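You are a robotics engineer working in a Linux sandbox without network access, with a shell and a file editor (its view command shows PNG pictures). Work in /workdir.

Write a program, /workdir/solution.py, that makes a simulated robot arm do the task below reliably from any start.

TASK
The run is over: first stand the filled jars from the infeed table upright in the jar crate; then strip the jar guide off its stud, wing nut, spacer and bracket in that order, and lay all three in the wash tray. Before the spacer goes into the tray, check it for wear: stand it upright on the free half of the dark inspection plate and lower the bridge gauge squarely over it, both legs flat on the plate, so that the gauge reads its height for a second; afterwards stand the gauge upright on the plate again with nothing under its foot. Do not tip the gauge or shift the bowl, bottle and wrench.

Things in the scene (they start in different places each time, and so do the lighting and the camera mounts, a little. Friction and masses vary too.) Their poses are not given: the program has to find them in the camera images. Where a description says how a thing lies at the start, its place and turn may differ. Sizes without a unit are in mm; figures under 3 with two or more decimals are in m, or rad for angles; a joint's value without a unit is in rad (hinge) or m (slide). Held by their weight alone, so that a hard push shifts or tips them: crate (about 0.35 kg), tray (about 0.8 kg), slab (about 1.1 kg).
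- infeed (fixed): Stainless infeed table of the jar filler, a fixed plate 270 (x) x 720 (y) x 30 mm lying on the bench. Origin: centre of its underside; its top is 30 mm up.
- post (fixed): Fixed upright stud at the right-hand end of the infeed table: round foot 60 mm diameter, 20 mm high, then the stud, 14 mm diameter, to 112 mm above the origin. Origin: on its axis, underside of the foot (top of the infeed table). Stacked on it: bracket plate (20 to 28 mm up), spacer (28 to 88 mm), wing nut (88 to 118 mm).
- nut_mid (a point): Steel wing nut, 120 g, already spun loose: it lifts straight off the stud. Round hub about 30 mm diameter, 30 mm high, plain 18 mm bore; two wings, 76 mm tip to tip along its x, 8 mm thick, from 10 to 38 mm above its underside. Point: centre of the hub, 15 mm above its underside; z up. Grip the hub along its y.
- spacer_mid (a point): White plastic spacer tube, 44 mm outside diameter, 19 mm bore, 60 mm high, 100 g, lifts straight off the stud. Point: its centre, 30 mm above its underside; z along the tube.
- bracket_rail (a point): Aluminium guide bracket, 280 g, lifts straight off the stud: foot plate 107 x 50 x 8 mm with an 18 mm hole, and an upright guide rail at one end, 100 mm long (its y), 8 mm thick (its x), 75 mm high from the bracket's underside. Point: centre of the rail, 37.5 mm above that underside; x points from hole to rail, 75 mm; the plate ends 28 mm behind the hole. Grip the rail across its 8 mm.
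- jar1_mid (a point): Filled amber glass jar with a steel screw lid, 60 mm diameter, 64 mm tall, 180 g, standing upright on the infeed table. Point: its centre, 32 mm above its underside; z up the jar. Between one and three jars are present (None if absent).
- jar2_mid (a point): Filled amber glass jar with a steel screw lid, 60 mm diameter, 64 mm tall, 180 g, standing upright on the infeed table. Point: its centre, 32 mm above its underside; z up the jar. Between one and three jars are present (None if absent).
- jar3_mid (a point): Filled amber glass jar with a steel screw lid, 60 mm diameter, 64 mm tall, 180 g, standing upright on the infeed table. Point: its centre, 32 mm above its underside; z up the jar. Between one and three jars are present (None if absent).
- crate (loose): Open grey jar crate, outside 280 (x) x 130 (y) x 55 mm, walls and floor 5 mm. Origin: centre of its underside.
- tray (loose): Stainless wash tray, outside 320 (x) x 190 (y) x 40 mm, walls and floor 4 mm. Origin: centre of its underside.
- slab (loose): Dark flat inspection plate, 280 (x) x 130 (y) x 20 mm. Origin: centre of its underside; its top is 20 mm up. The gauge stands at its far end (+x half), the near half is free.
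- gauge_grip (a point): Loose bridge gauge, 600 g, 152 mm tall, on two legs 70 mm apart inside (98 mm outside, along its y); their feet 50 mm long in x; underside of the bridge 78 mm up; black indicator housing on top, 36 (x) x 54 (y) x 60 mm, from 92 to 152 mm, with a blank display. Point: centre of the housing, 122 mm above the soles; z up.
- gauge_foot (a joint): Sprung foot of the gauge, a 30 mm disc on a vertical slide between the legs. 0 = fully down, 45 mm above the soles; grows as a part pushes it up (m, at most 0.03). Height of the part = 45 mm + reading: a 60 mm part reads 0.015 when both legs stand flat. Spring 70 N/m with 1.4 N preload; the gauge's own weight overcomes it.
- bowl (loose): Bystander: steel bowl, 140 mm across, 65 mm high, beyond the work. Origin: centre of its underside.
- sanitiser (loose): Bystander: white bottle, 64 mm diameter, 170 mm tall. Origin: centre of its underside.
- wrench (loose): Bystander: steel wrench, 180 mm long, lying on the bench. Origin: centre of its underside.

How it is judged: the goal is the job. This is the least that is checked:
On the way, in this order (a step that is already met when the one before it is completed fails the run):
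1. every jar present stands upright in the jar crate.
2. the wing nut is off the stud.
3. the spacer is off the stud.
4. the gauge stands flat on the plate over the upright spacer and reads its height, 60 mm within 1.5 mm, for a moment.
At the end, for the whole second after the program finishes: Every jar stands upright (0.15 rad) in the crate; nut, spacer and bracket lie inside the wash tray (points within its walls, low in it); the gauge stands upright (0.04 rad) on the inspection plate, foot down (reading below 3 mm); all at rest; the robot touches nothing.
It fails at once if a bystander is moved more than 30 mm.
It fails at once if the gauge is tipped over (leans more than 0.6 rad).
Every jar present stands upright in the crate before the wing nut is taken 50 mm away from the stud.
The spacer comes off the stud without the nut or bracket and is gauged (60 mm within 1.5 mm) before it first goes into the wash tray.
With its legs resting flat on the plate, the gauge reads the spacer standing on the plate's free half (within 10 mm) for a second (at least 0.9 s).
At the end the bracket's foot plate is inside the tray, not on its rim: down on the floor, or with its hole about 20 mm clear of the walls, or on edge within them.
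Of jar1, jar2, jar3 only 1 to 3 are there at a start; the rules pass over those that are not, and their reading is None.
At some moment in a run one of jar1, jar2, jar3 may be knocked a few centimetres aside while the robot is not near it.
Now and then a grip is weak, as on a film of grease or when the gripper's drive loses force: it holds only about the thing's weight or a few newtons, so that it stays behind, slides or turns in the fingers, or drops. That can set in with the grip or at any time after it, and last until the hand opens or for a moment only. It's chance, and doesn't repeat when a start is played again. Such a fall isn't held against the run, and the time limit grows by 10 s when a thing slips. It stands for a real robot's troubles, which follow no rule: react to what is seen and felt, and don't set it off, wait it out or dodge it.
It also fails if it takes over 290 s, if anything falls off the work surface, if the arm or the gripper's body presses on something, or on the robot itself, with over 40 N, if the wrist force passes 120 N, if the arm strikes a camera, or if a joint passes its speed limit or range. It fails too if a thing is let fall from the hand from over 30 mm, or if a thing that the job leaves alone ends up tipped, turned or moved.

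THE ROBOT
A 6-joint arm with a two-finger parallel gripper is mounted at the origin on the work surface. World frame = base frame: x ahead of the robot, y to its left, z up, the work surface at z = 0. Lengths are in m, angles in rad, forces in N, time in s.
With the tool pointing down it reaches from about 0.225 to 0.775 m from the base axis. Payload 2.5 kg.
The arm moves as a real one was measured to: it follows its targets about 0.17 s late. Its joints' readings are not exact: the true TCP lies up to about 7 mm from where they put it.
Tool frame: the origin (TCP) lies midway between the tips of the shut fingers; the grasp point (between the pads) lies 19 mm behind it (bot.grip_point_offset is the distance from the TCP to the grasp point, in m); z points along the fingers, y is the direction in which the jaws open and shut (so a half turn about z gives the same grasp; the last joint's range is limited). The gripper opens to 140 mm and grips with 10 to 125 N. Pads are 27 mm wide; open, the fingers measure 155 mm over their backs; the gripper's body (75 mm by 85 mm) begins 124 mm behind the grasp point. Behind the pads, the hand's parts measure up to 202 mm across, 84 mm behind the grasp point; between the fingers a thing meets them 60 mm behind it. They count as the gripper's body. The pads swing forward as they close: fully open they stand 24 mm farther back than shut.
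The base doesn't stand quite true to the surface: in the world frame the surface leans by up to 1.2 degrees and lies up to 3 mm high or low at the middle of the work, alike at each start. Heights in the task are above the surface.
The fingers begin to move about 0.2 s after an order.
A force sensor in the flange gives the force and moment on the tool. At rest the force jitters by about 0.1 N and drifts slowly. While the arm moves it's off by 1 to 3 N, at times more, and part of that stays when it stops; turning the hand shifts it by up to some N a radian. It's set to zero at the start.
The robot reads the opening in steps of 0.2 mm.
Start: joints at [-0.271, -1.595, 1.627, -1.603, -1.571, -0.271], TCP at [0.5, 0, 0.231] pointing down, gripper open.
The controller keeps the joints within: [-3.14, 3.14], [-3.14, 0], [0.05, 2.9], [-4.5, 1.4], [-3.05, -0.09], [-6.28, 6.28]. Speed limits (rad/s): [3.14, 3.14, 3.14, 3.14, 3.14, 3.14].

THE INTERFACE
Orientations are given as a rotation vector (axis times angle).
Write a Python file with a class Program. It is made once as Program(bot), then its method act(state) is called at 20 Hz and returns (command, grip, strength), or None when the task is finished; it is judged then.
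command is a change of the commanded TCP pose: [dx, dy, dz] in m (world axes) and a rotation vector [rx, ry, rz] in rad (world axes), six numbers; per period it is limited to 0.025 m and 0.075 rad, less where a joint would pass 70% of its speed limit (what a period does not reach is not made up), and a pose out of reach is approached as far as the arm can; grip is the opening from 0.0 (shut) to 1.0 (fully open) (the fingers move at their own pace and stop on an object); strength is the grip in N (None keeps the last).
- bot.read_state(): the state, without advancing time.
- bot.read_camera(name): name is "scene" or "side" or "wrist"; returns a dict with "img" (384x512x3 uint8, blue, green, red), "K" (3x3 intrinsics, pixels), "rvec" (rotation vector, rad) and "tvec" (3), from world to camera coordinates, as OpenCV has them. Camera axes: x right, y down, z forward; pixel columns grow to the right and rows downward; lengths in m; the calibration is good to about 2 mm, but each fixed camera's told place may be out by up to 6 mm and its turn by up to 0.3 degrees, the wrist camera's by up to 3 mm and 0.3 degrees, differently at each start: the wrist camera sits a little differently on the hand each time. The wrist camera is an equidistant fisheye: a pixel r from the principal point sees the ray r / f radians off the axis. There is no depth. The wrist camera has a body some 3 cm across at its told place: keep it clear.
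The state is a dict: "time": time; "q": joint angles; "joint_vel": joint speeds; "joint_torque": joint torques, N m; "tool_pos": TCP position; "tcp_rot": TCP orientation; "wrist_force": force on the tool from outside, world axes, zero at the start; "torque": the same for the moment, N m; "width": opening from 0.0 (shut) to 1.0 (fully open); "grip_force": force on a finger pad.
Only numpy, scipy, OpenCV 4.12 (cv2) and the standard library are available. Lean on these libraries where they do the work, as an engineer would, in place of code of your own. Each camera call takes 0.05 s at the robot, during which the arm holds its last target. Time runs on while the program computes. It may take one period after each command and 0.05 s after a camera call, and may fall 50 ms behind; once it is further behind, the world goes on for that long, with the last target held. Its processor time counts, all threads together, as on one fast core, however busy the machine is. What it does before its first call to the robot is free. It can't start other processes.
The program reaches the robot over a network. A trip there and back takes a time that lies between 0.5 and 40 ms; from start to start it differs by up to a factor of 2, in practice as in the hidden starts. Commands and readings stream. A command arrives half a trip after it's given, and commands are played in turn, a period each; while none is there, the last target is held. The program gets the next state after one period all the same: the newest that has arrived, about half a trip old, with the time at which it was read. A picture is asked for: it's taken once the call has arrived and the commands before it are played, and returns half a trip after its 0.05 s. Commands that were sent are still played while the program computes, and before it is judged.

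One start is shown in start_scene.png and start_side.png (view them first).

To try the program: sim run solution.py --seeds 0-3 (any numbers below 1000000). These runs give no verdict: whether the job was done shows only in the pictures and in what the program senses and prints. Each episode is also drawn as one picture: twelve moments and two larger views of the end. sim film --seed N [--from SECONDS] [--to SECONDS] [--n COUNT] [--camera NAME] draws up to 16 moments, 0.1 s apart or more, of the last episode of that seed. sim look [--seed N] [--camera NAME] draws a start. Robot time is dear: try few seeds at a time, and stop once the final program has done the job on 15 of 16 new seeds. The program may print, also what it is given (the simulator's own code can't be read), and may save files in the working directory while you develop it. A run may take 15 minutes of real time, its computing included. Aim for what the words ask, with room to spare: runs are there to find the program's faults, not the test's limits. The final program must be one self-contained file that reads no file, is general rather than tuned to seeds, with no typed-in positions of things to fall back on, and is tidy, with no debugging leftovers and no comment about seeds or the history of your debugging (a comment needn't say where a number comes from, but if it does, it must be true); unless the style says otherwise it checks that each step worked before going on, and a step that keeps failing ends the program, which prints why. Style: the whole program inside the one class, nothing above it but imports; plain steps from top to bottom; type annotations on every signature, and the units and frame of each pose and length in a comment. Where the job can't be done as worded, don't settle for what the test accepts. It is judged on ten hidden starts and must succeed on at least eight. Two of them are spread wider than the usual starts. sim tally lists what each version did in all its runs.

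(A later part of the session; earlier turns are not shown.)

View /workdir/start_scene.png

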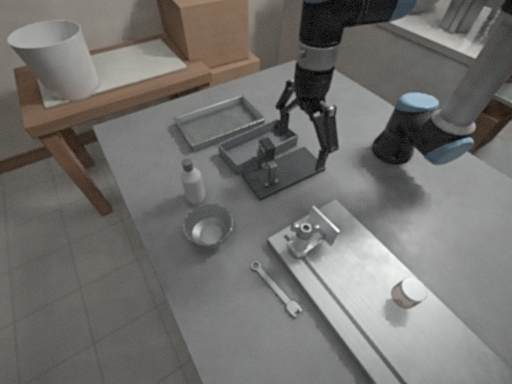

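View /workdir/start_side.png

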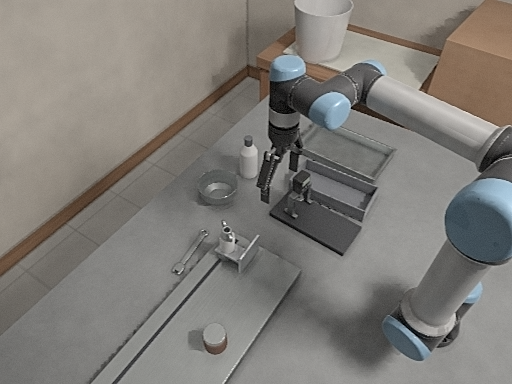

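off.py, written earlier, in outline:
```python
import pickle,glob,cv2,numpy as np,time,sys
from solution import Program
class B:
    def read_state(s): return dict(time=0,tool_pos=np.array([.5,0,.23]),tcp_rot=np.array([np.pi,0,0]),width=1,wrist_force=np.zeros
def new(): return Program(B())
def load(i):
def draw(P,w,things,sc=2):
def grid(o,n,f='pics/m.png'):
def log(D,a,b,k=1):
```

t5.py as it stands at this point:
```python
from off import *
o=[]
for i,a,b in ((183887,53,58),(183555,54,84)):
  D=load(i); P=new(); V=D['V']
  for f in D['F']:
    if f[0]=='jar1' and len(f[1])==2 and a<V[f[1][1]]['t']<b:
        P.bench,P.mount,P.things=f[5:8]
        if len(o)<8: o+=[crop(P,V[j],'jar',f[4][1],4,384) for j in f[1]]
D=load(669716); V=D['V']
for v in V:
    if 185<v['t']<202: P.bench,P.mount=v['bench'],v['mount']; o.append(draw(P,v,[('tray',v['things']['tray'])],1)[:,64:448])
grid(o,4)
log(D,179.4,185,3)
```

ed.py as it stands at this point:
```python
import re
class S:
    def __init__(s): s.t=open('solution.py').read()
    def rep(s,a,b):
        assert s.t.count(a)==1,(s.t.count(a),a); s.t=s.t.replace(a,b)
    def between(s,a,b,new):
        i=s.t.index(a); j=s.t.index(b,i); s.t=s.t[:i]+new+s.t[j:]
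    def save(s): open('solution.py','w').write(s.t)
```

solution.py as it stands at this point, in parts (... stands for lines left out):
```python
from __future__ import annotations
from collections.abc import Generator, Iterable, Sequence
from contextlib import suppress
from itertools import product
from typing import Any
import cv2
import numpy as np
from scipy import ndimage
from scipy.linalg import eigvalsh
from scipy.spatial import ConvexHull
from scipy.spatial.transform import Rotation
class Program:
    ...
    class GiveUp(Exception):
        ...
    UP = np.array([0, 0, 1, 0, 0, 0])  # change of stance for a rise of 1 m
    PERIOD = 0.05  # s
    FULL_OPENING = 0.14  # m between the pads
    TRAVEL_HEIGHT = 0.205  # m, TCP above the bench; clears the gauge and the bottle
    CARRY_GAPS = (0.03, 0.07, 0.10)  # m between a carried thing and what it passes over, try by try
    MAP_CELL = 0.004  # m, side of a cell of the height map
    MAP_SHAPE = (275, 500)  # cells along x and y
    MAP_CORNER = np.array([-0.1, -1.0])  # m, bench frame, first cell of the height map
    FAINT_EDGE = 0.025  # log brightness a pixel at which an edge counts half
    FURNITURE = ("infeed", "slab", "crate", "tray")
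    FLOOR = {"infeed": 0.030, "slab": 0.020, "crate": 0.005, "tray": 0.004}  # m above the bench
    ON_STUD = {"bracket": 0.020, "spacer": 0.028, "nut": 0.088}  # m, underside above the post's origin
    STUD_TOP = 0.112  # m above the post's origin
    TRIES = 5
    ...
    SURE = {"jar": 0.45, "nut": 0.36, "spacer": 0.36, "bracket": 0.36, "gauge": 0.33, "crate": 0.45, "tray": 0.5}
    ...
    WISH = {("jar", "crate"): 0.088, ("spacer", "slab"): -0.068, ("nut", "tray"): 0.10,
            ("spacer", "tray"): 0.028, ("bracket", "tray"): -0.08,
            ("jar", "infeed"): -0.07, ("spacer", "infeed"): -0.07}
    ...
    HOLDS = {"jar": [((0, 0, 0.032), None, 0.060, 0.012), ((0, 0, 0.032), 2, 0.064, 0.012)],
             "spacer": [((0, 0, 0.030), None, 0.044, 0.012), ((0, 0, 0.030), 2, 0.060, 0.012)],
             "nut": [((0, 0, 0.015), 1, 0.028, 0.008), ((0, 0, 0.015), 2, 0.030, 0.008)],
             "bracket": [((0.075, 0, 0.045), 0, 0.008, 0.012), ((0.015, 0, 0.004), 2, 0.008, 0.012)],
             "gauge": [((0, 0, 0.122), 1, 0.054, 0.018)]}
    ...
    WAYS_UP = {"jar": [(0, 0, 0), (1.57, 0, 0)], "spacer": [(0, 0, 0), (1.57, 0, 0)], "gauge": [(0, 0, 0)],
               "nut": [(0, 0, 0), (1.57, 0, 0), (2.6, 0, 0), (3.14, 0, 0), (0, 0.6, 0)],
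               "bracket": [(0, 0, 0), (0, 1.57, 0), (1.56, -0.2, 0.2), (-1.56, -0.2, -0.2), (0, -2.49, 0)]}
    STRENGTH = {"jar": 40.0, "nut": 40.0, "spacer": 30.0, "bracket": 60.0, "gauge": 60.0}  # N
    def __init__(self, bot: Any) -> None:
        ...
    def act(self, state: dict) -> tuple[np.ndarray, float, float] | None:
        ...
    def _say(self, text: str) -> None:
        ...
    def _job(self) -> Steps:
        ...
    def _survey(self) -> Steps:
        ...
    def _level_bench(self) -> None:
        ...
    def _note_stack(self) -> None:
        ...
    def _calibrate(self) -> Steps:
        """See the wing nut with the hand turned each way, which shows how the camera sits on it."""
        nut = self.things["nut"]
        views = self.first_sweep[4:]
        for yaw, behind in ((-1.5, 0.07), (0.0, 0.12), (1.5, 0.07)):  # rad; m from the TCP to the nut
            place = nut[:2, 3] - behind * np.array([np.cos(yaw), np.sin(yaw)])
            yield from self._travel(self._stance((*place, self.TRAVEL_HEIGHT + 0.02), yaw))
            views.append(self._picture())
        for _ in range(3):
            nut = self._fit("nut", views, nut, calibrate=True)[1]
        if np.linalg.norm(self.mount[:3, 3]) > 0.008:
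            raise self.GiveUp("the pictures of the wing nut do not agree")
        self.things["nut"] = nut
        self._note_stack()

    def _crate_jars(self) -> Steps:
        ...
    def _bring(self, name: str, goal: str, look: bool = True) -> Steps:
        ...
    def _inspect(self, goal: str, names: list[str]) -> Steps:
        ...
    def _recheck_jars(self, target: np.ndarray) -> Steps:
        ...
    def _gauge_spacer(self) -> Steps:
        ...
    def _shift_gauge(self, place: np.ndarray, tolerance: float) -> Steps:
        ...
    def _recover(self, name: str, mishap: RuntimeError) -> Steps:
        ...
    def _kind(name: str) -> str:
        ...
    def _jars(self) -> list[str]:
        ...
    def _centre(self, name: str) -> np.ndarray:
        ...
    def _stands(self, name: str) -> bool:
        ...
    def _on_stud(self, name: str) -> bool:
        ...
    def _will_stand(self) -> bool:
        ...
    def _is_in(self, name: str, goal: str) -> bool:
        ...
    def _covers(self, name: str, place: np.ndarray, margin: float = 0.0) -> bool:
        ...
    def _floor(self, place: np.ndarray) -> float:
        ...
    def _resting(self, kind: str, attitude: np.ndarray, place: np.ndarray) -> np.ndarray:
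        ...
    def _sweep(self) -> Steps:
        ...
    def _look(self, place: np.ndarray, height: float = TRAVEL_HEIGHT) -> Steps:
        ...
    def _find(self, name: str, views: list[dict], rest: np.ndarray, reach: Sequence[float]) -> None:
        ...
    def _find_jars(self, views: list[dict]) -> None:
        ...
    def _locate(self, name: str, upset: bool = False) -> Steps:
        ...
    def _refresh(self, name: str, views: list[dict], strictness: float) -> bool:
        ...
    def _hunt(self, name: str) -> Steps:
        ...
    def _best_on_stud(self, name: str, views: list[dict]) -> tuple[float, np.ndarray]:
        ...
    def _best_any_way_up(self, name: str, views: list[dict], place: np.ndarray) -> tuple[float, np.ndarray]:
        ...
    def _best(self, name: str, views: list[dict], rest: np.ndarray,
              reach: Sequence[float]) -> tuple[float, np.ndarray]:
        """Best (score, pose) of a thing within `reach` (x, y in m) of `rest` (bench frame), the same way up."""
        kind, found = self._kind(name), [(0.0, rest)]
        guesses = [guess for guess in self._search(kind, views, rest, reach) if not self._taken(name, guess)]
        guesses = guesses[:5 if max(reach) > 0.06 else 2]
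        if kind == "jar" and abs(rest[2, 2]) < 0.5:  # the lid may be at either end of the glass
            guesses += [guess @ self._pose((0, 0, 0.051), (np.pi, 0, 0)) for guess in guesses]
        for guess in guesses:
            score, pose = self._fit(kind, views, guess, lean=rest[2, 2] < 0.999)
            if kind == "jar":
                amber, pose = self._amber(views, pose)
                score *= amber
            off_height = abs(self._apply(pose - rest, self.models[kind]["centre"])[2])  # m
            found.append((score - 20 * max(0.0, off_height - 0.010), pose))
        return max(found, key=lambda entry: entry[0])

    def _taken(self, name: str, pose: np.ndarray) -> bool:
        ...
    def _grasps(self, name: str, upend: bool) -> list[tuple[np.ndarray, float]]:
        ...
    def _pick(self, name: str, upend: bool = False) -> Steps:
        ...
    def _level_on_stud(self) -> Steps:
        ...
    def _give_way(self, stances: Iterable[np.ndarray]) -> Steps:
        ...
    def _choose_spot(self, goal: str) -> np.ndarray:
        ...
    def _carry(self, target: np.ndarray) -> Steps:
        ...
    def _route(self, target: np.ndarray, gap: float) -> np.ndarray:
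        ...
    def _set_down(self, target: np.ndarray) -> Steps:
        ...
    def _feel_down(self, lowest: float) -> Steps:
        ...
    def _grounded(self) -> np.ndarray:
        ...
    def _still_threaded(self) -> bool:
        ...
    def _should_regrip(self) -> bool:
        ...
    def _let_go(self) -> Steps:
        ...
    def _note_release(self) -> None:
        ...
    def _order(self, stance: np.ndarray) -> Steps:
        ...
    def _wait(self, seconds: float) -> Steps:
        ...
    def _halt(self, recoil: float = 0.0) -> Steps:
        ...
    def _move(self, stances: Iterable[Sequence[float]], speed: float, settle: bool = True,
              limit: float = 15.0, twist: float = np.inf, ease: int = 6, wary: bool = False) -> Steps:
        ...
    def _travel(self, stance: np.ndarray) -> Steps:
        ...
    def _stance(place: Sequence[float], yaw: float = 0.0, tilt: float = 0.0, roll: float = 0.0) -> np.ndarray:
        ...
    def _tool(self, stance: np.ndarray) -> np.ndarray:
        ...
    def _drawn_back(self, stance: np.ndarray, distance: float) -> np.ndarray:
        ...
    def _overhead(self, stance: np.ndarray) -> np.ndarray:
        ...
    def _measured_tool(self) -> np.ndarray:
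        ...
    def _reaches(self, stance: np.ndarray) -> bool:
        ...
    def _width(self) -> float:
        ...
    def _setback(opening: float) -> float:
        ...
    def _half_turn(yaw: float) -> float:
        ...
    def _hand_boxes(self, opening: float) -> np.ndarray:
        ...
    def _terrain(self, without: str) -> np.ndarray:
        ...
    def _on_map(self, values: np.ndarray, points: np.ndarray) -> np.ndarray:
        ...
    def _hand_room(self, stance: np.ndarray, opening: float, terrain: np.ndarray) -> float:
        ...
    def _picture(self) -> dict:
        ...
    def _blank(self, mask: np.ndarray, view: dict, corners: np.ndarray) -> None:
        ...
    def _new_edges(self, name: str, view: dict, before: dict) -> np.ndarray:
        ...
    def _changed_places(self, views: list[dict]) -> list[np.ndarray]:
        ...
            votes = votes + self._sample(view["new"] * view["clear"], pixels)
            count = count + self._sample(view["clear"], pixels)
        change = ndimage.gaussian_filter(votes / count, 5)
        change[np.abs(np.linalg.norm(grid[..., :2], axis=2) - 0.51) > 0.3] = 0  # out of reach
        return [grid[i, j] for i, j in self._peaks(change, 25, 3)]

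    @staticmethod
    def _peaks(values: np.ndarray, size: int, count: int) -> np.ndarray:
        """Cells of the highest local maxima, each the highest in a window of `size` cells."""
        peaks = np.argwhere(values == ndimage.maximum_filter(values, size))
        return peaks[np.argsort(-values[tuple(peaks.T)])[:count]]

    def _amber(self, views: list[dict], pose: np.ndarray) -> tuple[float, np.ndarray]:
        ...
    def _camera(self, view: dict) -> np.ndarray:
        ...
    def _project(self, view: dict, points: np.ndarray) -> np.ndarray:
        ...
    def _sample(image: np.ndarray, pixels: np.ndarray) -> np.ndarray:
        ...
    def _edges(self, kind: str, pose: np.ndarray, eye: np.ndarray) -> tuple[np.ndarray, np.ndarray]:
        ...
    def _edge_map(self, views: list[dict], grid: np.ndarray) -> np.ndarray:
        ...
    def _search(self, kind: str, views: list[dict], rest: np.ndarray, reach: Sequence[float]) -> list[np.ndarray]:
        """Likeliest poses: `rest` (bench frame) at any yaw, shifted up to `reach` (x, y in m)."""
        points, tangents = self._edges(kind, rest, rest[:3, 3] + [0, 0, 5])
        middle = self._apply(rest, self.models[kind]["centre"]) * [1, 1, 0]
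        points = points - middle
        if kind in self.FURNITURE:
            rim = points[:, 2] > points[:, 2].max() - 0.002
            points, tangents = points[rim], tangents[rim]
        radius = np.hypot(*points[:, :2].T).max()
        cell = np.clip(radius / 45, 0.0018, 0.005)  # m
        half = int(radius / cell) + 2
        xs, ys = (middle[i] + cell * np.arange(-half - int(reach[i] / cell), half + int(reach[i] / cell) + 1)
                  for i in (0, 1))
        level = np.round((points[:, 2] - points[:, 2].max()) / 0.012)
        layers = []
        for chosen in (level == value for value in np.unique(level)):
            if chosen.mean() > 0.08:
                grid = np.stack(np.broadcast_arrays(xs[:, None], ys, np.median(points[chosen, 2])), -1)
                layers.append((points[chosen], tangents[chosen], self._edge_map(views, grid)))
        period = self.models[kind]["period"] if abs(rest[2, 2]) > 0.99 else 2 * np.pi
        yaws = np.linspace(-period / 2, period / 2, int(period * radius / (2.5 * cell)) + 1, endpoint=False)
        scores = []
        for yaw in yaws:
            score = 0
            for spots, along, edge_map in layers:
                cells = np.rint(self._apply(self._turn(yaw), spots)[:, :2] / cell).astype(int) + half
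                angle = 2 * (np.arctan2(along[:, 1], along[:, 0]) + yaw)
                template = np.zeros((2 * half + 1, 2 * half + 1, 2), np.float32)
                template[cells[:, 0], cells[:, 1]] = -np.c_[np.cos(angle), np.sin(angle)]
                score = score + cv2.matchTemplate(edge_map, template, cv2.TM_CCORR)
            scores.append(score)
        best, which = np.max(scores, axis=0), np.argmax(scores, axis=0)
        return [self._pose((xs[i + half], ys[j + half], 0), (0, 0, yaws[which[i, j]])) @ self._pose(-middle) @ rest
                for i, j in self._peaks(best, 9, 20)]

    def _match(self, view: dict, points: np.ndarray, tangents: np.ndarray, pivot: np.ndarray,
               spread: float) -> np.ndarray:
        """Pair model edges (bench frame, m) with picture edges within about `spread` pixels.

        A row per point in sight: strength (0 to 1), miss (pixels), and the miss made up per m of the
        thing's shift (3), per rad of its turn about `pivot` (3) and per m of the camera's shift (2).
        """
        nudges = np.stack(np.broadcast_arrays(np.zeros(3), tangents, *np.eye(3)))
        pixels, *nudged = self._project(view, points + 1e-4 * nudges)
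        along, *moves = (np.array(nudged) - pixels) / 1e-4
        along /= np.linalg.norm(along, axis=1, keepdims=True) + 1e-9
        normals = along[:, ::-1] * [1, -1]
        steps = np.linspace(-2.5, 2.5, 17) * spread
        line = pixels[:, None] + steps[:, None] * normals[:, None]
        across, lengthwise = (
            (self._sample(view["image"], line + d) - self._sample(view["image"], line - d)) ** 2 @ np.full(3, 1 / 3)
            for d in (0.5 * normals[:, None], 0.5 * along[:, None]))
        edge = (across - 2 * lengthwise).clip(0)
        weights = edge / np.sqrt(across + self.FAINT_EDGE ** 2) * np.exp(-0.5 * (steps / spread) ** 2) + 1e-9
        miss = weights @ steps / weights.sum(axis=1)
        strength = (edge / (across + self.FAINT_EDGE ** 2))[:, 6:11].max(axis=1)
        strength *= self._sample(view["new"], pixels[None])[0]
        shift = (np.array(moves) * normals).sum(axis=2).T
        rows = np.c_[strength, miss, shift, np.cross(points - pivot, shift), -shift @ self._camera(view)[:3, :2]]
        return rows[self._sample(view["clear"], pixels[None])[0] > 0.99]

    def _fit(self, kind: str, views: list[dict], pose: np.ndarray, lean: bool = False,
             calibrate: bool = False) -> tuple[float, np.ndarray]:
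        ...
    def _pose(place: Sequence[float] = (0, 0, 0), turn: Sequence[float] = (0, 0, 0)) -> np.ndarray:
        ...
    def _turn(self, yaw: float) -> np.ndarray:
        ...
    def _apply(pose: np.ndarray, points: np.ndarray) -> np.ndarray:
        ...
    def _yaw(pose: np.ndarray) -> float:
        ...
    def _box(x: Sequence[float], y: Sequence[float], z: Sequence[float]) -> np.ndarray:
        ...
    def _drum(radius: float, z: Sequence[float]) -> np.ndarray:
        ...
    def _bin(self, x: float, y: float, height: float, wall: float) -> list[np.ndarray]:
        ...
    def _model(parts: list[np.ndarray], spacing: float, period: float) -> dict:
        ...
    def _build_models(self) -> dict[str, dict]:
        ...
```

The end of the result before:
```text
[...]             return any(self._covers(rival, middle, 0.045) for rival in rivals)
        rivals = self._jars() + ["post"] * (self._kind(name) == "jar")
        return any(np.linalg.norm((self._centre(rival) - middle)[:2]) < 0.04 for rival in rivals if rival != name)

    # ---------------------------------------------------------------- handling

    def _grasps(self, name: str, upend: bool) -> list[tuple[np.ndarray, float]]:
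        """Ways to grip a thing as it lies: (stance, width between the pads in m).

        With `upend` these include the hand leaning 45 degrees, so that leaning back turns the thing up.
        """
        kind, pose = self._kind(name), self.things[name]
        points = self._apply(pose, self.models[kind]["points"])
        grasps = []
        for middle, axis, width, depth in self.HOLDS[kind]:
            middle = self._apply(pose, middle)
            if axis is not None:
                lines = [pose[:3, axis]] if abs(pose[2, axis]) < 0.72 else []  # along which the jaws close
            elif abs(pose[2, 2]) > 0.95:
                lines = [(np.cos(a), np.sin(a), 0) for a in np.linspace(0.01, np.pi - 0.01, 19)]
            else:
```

```bash
cd /workdir; grep 'seed.*ran\|mount\|best nut\|let go gauge' -A0 a.log | grep -v '^--' | awk '!/let go/' | cut -c1-100 | grep -v 'best nut 0.[5-9]'; grep -A1 'let go gauge' a.log | grep best | cut -c55-; cat > t5.py <<'E'
from off import *
o=[]
for i in (22797857,22430975,22431147,22431067,22431054,22802179,22861768,22880131):
    D=load(i); P=new(); V=D['V']; P.bench=V[7]['bench']; T=V[7]['things']; nut=T['nut']; print(i)
    for k in ('nut','bracket','gauge','jar1','infeed'):
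        P.mount=np.eye(4); p=T[k]; r=[]
        for n in range(6):
            s,p=P._fit(P._kind(k),V[4:10],p,calibrate=True); r.append(P.mount[:2,3]*1000)
            if i==22797857 and k=='nut' and n==2: o+=[crop(P,v,'nut',p,4,300) for v in V[4:10]]
        print('  ',k,round(s,2),r[2].round(1),r[5].round(1))
    for f in D['F']:
        if f[0]=='nut' and f[4][0]<.43 and f[2][2,3]<.05:
            P.bench,P.mount,P.things=f[5:8]; o+=[crop(P,V[j],'nut',f[4][1],4,300) for j in f[1]]
grid(o,6)
E
OMP_NUM_THREADS=1 python3 t5.py
```

View /workdir/pics/m.png

View /workdir/pics/part_0_15.png

```text
seed 8: ran (181.02 s, 8.48 s of it while the program computed)
    mount [ 0.465 -1.569  0.   ] bench [-0.    0.01  1.  ] [ 0.5    0.    -0.001]
      73.1 s  best nut 0.37 [594.  172.4 122.8] yaw 0.72 d [-0.3  0.6  1.1]
      73.1 s  best nut 0.42 [593.9 172.6 123.2] yaw 0.53 d [-0.4  0.8 -5.1]
      73.1 s  best nut 0.38 [593.8 172.5 123.3] yaw 0.57 d [ -0.5   0.7 -11.6]
seed 12: ran (200.62 s, 8.5 s of it while the program computed)
    mount [1.181 0.423 0.   ] bench [0.001 0.009 1.   ] [ 0.5   -0.     0.002]
      93.5 s  best nut 0.49 [572.4 156.6 125.5] yaw 1.28 d [-0.6  1.1 -9.1]
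seed 13: ran (166.95 s, 7.31 s of it while the program computed)
    mount [-0.59   0.318  0.   ] bench [-0.001  0.012  1.   ] [0.5 0.  0. ]
      48.9 s  best nut 0.46 [593.8 145.9 124.1] yaw -1.14 d [-1.1  0.4  1.5]
      48.9 s  best nut 0.31 [594.4 145.4 126.4] yaw 0.28 d [-0.5 -0.  -2.8]
      48.9 s  best nut 0.32 [594.2 144.9 129.7] yaw -1.01 d [-0.7 -0.6 -6.2]
seed 14: ran (210.92 s, 9.68 s of it while the program computed)
    mount [-0.324 -1.571  0.   ] bench [-0.     0.007  1.   ] [0.5 0.  0. ]
      91.0 s  best nut 0.47 [610.7 142.8 123.3] yaw 0.46 d [-0.9  0.1  2.6]
      91.0 s  best nut 0.47 [610.7 142.7 123.3] yaw 0.46 d [-0.9  0.1 -4. ]
      91.0 s  best nut 0.30 [610.9 142.9 124.7] yaw 0.04 d [-0.7  0.3 -9.2]
seed 15: ran (176.57 s, 6.08 s of it while the program computed)
    mount [-1.069 -1.083  0.   ] bench [-0.     0.008  1.   ] [0.5   0.    0.002]
      58.4 s  best nut 0.29 [581.7 161.7 124.8] yaw 0.14 d [-1.  -0.4 -8.3]
seed 16: ran (179.56 s, 7.52 s of it while the program computed)
       9.4 s  best nut 0.48 [583.9 143.6 122.9] yaw -0.98 d [ 74.8 -15.    4.9]
    mount [ 1.101 -2.34   0.   ] bench [0.007 0.01  1.   ] [ 0.5 -0.   0. ]
      72.1 s  best nut 0.32 [585.7 143.2 123.6] yaw -0.03 d [-0.4  0.2 -0.4]
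      72.1 s  best nut 0.28 [586.5 144.4 129.9] yaw 0.21 d [ 0.5  1.4 -0.8]
      72.1 s  best nut 0.28 [586.6 145.2 132.2] yaw 0.25 d [ 0.5  2.2 -5.1]
      74.2 s  best nut 0.33 [585.7 142.9 124.8] yaw -0.01 d [-0.4 -0.1 -5.9]
      74.2 s  best nut 0.29 [586.2 144.3 132.1] yaw 0.04 d [ 0.1  1.3 -5.1]
seed 17: ran (198.43 s, 8.0 s of it while the program computed)
    mount [0.115 1.135 0.   ] bench [-0.     0.008  1.   ] [0.5   0.    0.003]
      92.3 s  best nut 0.30 [595.6 122.9 131.8] yaw 0.42 d [-1.  -0.9 -1.8]
seed 18: ran (182.58 s, 7.3 s of it while the program computed)
    mount [-1.042 -2.646  0.   ] bench [ 0.007 -0.001  1.   ] [ 0.5  0.  -0. ]
      73.7 s  best nut 0.35 [573.  167.2 121.3] yaw -0.03 d [-0.4  0.2 -0.2]
      73.7 s  best nut 0.35 [573.  167.3 122.3] yaw -0.24 d [-0.3  0.3 -5.7]
      73.7 s  best nut 0.34 [572.4 167.7 131.5] yaw 0.35 d [-0.9  0.7 -3.2]
      75.8 s  best nut 0.48 [573.  167.1 122.6] yaw 0.51 d [-0.3  0.1  1.2]
      75.8 s  best nut 0.35 [572.9 166.9 124.3] yaw -0.02 d [-0.4 -0.1 -3.8]
      75.8 s  best nut 0.35 [572.8 167.  125.1] yaw -0.02 d [-0.5 -0.  -9.6]
0.04 d [-0.3 -0.   1.5]
0.04 d [-0.2  0.1  1.5]
aw 0.04 d [-0.4 -0.4 -1.8]
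aw 0.05 d [-0.5 -0.1 -0.3]
0.04 d [-0.4 -1.4  0.4]
0.04 d [-0.2 -0.7  0. ]
aw 0.04 d [-0.4 -0.  -0.9]
aw 0.03 d [-0.2  0.  -0.2]
-0.04 d [ 0.1  4.2 -1.7]
-0.03 d [ 0.6  4.6 -1.7]
-0.03 d [ 0.2  4.6 -0.7]
0.03 d [-0.5 -0.7 -0.5]
0.03 d [-0.3 -0.6  1.7]
aw -0.02 d [-0.6  0.1 -1.4]
aw -0.02 d [0.  0.  0.7]
aw -0.04 d [-0.4  0.9 -0.2]
aw -0.04 d [0.1 0.4 3.5]
22797857
   nut 0.48 [-1.1 -1.1] [-1.1 -1.1]
   bracket 0.44 [ 4.1 -1.8] [ 4.1 -1.7]
   gauge 0.49 [ 3.9 -2.1] [ 3.9 -2.1]
   jar1 0.74 [ 4.  -1.8] [ 4.  -1.8]
   infeed 0.77 [ 4.3 -1.8] [ 4.3 -1.8]
22430975
   nut 0.54 [ 0.5 -1.6] [ 0.5 -1.6]
   bracket 0.4 [ 0.9 -1.8] [ 0.9 -1.8]
   gauge 0.51 [ 1.2 -1.8] [ 1.2 -1.7]
   jar1 0.74 [-1.1 -2.8] [-1.1 -2.8]
   infeed 0.79 [ 1.  -1.4] [ 1.  -1.4]
22431147
   nut 0.54 [1.2 0.4] [1.2 0.4]
   bracket 0.44 [ 1.2 -0.6] [ 1.2 -0.6]
   gauge 0.52 [-7.7  3. ] [-13.3   3.9]
   jar1 0.76 [1.6 0.1] [1.5 0.1]
   infeed 0.76 [1.9 0.4] [1.9 0.4]
22431067
   nut 0.56 [-0.6  0.3] [-0.6  0.3]
   bracket 0.49 [-1.4 -0.1] [-1.4 -0.1]
   gauge 0.53 [-1.4  1.2] [-1.4  1.2]
   jar1 0.67 [-3.1 -3.1] [-5.9 -5.7]
   infeed 0.73 [-1.4  0.8] [-1.4  0.8]
22431054
   nut 0.51 [-0.3 -1.6] [-0.3 -1.6]
   bracket 0.41 [ 0.8 -1.6] [ 0.8 -1.6]
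   gauge 0.49 [-12.1   7.2] [-22.7  12.8]
   jar1 0.74 [-0.5 -2.5] [-0.5 -2.4]
   infeed 0.73 [ 1.  -1.2] [ 1.  -1.2]
22802179
   nut 0.53 [ 1.1 -2.3] [ 1.1 -2.3]
   bracket 0.45 [ 0.4 -2.6] [ 0.6 -2.7]
   gauge 0.45 [ 1.2 -3. ] [ 1.2 -3. ]
   jar1 0.74 [ 0.6 -2.9] [ 0.6 -3. ]
   infeed 0.69 [ 0.7 -2.4] [ 0.7 -2.4]
22861768
   nut 0.55 [0.1 1.1] [0.1 1.1]
   bracket 0.48 [0.2 0.9] [0.2 0.9]
   gauge 0.52 [-11.6  10.3] [-21.5  19.5]
   jar1 0.66 [0.7 1.3] [0.8 1.4]
   infeed 0.77 [-0.9  1.1] [-0.9  1.1]
22880131
   nut 0.46 [-1.  -2.6] [-1.  -2.6]
   bracket 0.45 [ 0.1 -2.8] [ 0.1 -2.8]
   gauge 0.51 [-4.8  1.6] [-8.3  1.7]
   jar1 0.71 [-1.2 -3.4] [-1.2 -3.4]
   infeed 0.82 [ 0.3 -2.6] [ 0.3 -2.6]
```

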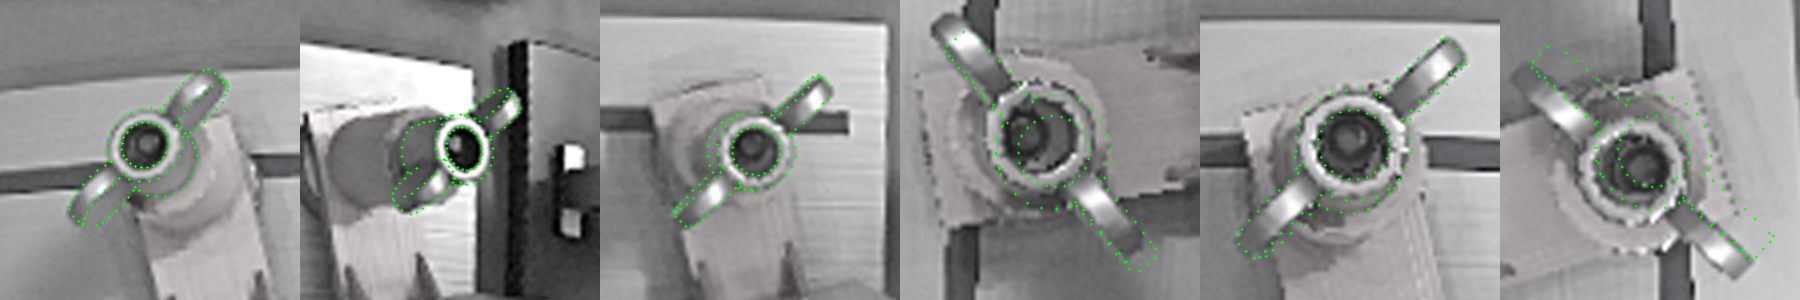

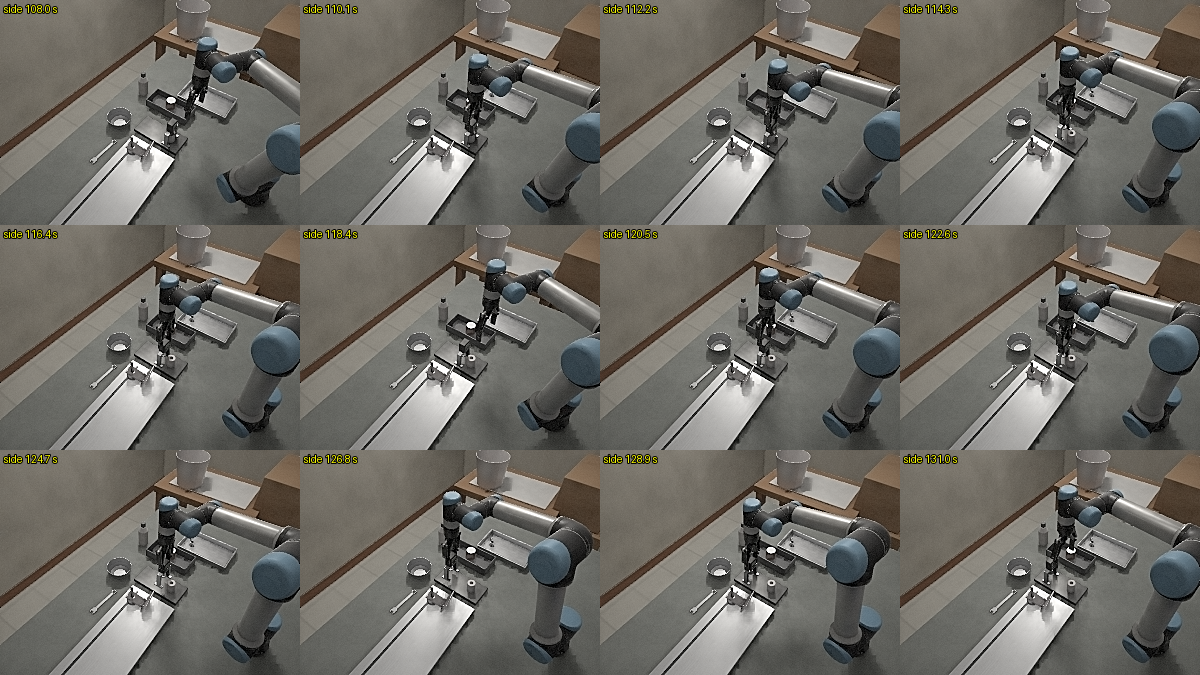

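```bash
cd /workdir; grep 'seed.*ran\|best crate\|best tray\|best slab\|best infeed' a.log | cut -c1-100; python3 - <<'E'
from ed import S
s=S()
s.rep('''        for _ in range(3):
            nut = self._fit("nut", views, nut, calibrate=True)[1]
''','''        # The table's long, plain edges bring the correction close enough for the nut's fine ones.
        self._fit("infeed", views, self.things["infeed"], lean=True, calibrate=True)
        nut = self._best("nut", views, nut, (0.012, 0.012))[1]
        nut = self._fit("nut", views, nut, calibrate=True)[1]
''')
s.rep('> 0.008:\n            raise self.GiveUp("the pic','> 0.010:\n            raise self.GiveUp("the pic')
s.between('        best, which = np.max','    def _match','''        window = (max(3, len(yaws) // 7), 9, 9)
        return [self._pose((xs[i + half], ys[j + half], 0), (0, 0, yaws[k])) @ self._pose(-middle) @ rest
                for k, i, j in self._peaks(np.array(scores), window, 20)]

''')
s.rep('size: int, count','size: int | tuple[int, ...], count')
s.rep('''        guesses = guesses[:5 if max(reach) > 0.06 else 2]
''','''        guesses = guesses[:6] if max(reach) > 0.045 else [rest, *guesses[:3]]
''')
s.save()
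E
cat > t5.py <<'E'
from off import *
for i in sys.argv[1:]:
    D=load(i); P=new(); V=D['V']; P.bench=V[7]['bench']; P.things=T=V[7]['things']; nut=T['nut']; W=V[4:10]
    P._fit('infeed',W,T['infeed'],True,True); m=P.mount[:2,3]*1000
    nut=P._best('nut',W,nut,(.012,.012))[1]; s,nut=P._fit('nut',W,nut,calibrate=True); print(i,m,P.mount[:2,3]*1000,s)
    for f in D['F']:
        P.bench,P.mount,P.things=f[5:8]; W=[V[j] for j in f[1]]
        s,p=P._best(f[0],W,f[2],f[3])
        if abs(s-f[4][0])>.03 : print('  %s t=%.0f old %.2f new %.2f'%(f[0],W[0]['t'],f[4][0],s),((p-f[4][1])[:3,3]*1000).round(),'%.2f %.2f'%(P._yaw(f[4][1]),P._yaw(p)))
E
export OMP_NUM_THREADS=1; echo 22797857 22430975 22431147 22431067 22431054 22802179 22861768 22880131 | xargs -n2 -P4 python3 t5.py
```

```text
seed 8: ran (181.02 s, 8.48 s of it while the program computed)
       9.7 s  best infeed 0.78 [502.5 441.3  -4.8] yaw 0.00 d [ 2.5 41.3 -4.8]
       9.7 s  best tray 0.64 [ 621.2 -358.3    3.1] yaw -0.02 d [ 101.2 -108.3    3.1]
       9.7 s  best crate 0.51 [ 602.2 -165.6    4.8] yaw -0.04 d [82.2 84.4  4.8]
       9.7 s  best slab 0.51 [594.4 -21.2  -4.3] yaw 0.04 d [ 74.4 228.8  -4.3]
      70.0 s  best crate 0.48 [ 602.4 -166.2    3.9] yaw -0.05 d [ 0.1 -0.5  3.9]
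     179.1 s  best tray 0.80 [ 622.3 -367.7    1.1] yaw -0.02 d [ 1.1 -9.4  1.1]
seed 12: ran (200.62 s, 8.5 s of it while the program computed)
       9.7 s  best infeed 0.71 [501.3 440.2  -2.7] yaw 0.00 d [ 1.3 40.2 -2.7]
       9.7 s  best tray 0.70 [ 506.1 -436.1    5.7] yaw 0.03 d [ -13.9 -186.1    5.7]
       9.7 s  best crate 0.62 [471.3 -38.7   2.9] yaw -0.03 d [-48.7 211.3   2.9]
       9.7 s  best slab 0.72 [ 452.7 -182.6    4.4] yaw 0.05 d [-67.3  67.4   4.4]
      90.8 s  best crate 0.57 [472.1 -40.8  -0.1] yaw -0.02 d [ 0.8 -2.1 -0.1]
     198.7 s  best tray 0.70 [ 504.3 -437.2   -0.1] yaw 0.03 d [-1.8 -1.  -0.1]
seed 13: ran (166.95 s, 7.31 s of it while the program computed)
       9.4 s  best infeed 0.69 [520.6 433.7  -5.2] yaw 0.00 d [20.6 33.7 -5.2]
       9.4 s  best tray 0.68 [ 543.3 -467.4    7.2] yaw 0.03 d [  23.3 -217.4    7.2]
       9.4 s  best crate 0.57 [ 474.8 -239.2    3.4] yaw -0.05 d [-45.2  10.8   3.4]
       9.4 s  best slab 0.68 [474.7 -90.5   0.9] yaw 0.05 d [-45.3 159.5   0.9]
      45.8 s  best crate 0.64 [ 473.8 -238.1    2.8] yaw -0.05 d [-1.1  1.1  2.8]
     124.1 s  best crate 0.65 [ 478.1 -239.5    3.4] yaw -0.06 d [ 4.3 -1.4  0.7]
     165.0 s  best tray 0.77 [ 541.9 -466.7    0. ] yaw 0.03 d [-1.4  0.7  0. ]
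seed 14: ran (210.92 s, 9.68 s of it while the program computed)
       9.7 s  best infeed 0.72 [517.7 416.8  -3.5] yaw 0.00 d [17.7 16.8 -3.5]
       9.7 s  best tray 0.62 [ 493.4 -472.4    3. ] yaw 0.02 d [ -26.6 -222.4    3. ]
       9.7 s  best crate 0.57 [494.  -41.6  -0.5] yaw 0.05 d [-26.  208.4  -0.5]
       9.7 s  best slab 0.61 [ 513.1 -200.     3.6] yaw 0.03 d [-6.9 50.   3.6]
      88.2 s  best crate 0.55 [496.9 -41.1   1. ] yaw 0.05 d [2.9 0.5 1. ]
     208.9 s  best tray 0.57 [ 493.8 -479.8    0.5] yaw -0.00 d [ 0.4 -7.4  0.5]
seed 15: ran (176.57 s, 6.08 s of it while the program computed)
       9.7 s  best infeed 0.75 [512.2 438.2  -2.2] yaw 0.00 d [12.2 38.2 -2.2]
       9.7 s  best tray 0.54 [ 442.7 -419.8    5.2] yaw -0.02 d [ -77.3 -169.8    5.2]
       9.7 s  best crate 0.53 [ 593.2 -232.5    3.8] yaw -0.02 d [73.2 17.5  3.8]
       9.7 s  best slab 0.68 [529.5 -27.4   2.9] yaw -0.03 d [  9.5 222.6   2.9]
      55.2 s  best crate 0.50 [ 594.3 -232.1    1.3] yaw -0.02 d [1.1 0.4 1.3]
     174.6 s  best tray 0.79 [ 442.3 -428.8    0.1] yaw -0.02 d [-0.3 -9.   0.1]
seed 16: ran (179.56 s, 7.52 s of it while the program computed)
       9.4 s  best infeed 0.72 [508.6 418.6  -2.2] yaw 0.00 d [ 8.6 18.6 -2.2]
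       9.4 s  best tray 0.63 [ 436.6 -476.8    7.3] yaw -0.06 d [ -83.4 -226.8    7.3]
       9.4 s  best crate 0.42 [ 599.2 -220.4    6.9] yaw 0.03 d [79.2 29.6  6.9]
       9.4 s  best slab 0.52 [593.6 -71.7  -7.4] yaw 0.03 d [ 73.6 178.3  -7.4]
      69.2 s  best crate 0.43 [ 600.2 -222.3    2.7] yaw 0.03 d [ 1.  -1.8  2.7]
     177.6 s  best tray 0.72 [ 437.9 -477.7   -0.5] yaw -0.06 d [ 1.3 -0.9 -0.5]
seed 17: ran (198.43 s, 8.0 s of it while the program computed)
       9.3 s  best infeed 0.84 [522.6 407.7   0.1] yaw 0.00 d [22.6  7.7  0.1]
       9.3 s  best tray 0.68 [ 556.9 -415.     7.6] yaw -0.04 d [  36.9 -165.     7.6]
       9.3 s  best crate 0.56 [536.4 -40.7   0.5] yaw -0.03 d [ 16.4 209.3   0.5]
       9.3 s  best slab 0.71 [ 493.2 -190.8    4.7] yaw -0.02 d [-26.8  59.2   4.7]
      89.7 s  best crate 0.64 [536.1 -40.5   1.9] yaw -0.03 d [-0.4  0.3  1.9]
     169.4 s  best tray 0.73 [ 555.2 -415.     1.5] yaw -0.04 d [-1.7  0.   1.5]
     196.5 s  best tray 0.76 [ 555.2 -415.1    0.4] yaw -0.04 d [ 0.1 -0.1 -1.1]
seed 18: ran (182.58 s, 7.3 s of it while the program computed)
       9.4 s  best infeed 0.81 [503.9 430.3  -1.6] yaw 0.00 d [ 3.9 30.3 -1.6]
       9.4 s  best tray 0.49 [ 515.9 -508.3   -4.2] yaw 0.03 d [  -4.1 -258.3   -4.2]
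       9.4 s  best crate 0.57 [ 444.8 -275.     2.9] yaw 0.04 d [-75.2 -25.    2.9]
       9.4 s  best slab 0.74 [ 447.3 -127.3    2.7] yaw -0.04 d [-72.7 122.7   2.7]
      70.4 s  best crate 0.57 [ 447.1 -274.7    5.1] yaw 0.04 d [2.3 0.4 5.1]
     180.7 s  best tray 0.54 [ 517.5 -502.5    6.5] yaw 0.06 d [1.6 5.8 6.5]
22431147 [1.971 0.395] [1.199 0.403] 0.5357030794253855
  crate t=90 old 0.57 new 0.64 [-0.  0.  1.] -0.02 -0.03
  bracket t=174 old 0.53 new 0.65 [-1.  0.  3.] -2.95 -2.95
22431067 [-1.369  0.85 ] [-0.596  0.334] 0.5585895112576753
  nut t=48 old 0.31 new 0.48 [-1.  0. -2.] 0.28 -1.15
  nut t=48 old 0.32 new 0.45 [-0.  1. -5.] -1.01 -1.15
22797857 [ 4.301 -1.761] [ 4.084 -0.998] 0.5676582411505392
  nut t=57 old 0.29 new 0.48 [ 0.  1. -3.] 0.14 -0.80
  bracket t=150 old 0.48 new 0.60 [-1.  0.  4.] -2.94 -2.94
22430975 [ 1.04  -1.358] [ 0.496 -1.556] 0.5404833312317887
  nut t=72 old 0.37 new 0.52 [-0.  0.  1.] 0.72 0.27
  nut t=72 old 0.42 new 0.52 [0. 0. 1.] 0.53 0.27
  nut t=72 old 0.38 new 0.50 [0. 0. 1.] 0.57 0.27
  bracket t=154 old 0.56 new 0.63 [-0. -0.  1.] -3.14 -3.14
22861768 [0.362 1.697] [0.124 1.145] 0.5443293356445227
  nut t=91 old 0.30 new 0.48 [  1.   2. -10.] 0.42 0.33
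22880131 [ 0.329 -2.53 ] [-0.862 -2.667] 0.464822104660665
  nut t=73 old 0.35 new 0.47 [0. 0. 2.] -0.03 0.52
  nut t=73 old 0.35 new 0.47 [0. 0. 1.] -0.24 0.51
  nut t=73 old 0.34 new 0.44 [ 1. -0. -8.] 0.35 0.52
  nut t=75 old 0.35 new 0.48 [ 0.  0. -1.] -0.02 0.52
  nut t=75 old 0.35 new 0.45 [ 0.  0. -2.] -0.02 0.52
  spacer t=94 old 0.71 new 0.74 [-1. -3.  0.] 2.88 3.00
  bracket t=177 old 0.56 new 0.60 [-0. -0. -3.] 1.59 1.59
  tray t=180 old 0.54 new 0.63 [ 0. -5.  0.] 0.06 0.03
22431054 [ 1.106 -1.209] [-0.279 -1.582] 0.5130743084116222
  nut t=90 old 0.30 new 0.45 [-0. -0. -1.] 0.04 0.46
  spacer t=109 old 0.41 new 0.59 [-0.  5. 18.] -3.13 -2.86
22802179 [ 0.777 -2.361] [ 1.093 -2.341] 0.5280616665642305
  nut t=71 old 0.32 new 0.46 [0. 0. 0.] -0.03 -1.00
  nut t=71 old 0.28 new 0.46 [-1. -1. -6.] 0.21 -1.00
  nut t=71 old 0.28 new 0.41 [-1. -2. -8.] 0.25 -1.00
  nut t=73 old 0.33 new 0.52 [ 0.  0. -1.] -0.01 -0.99
  nut t=73 old 0.29 new 0.46 [-0. -1. -8.] 0.04 -0.99
```

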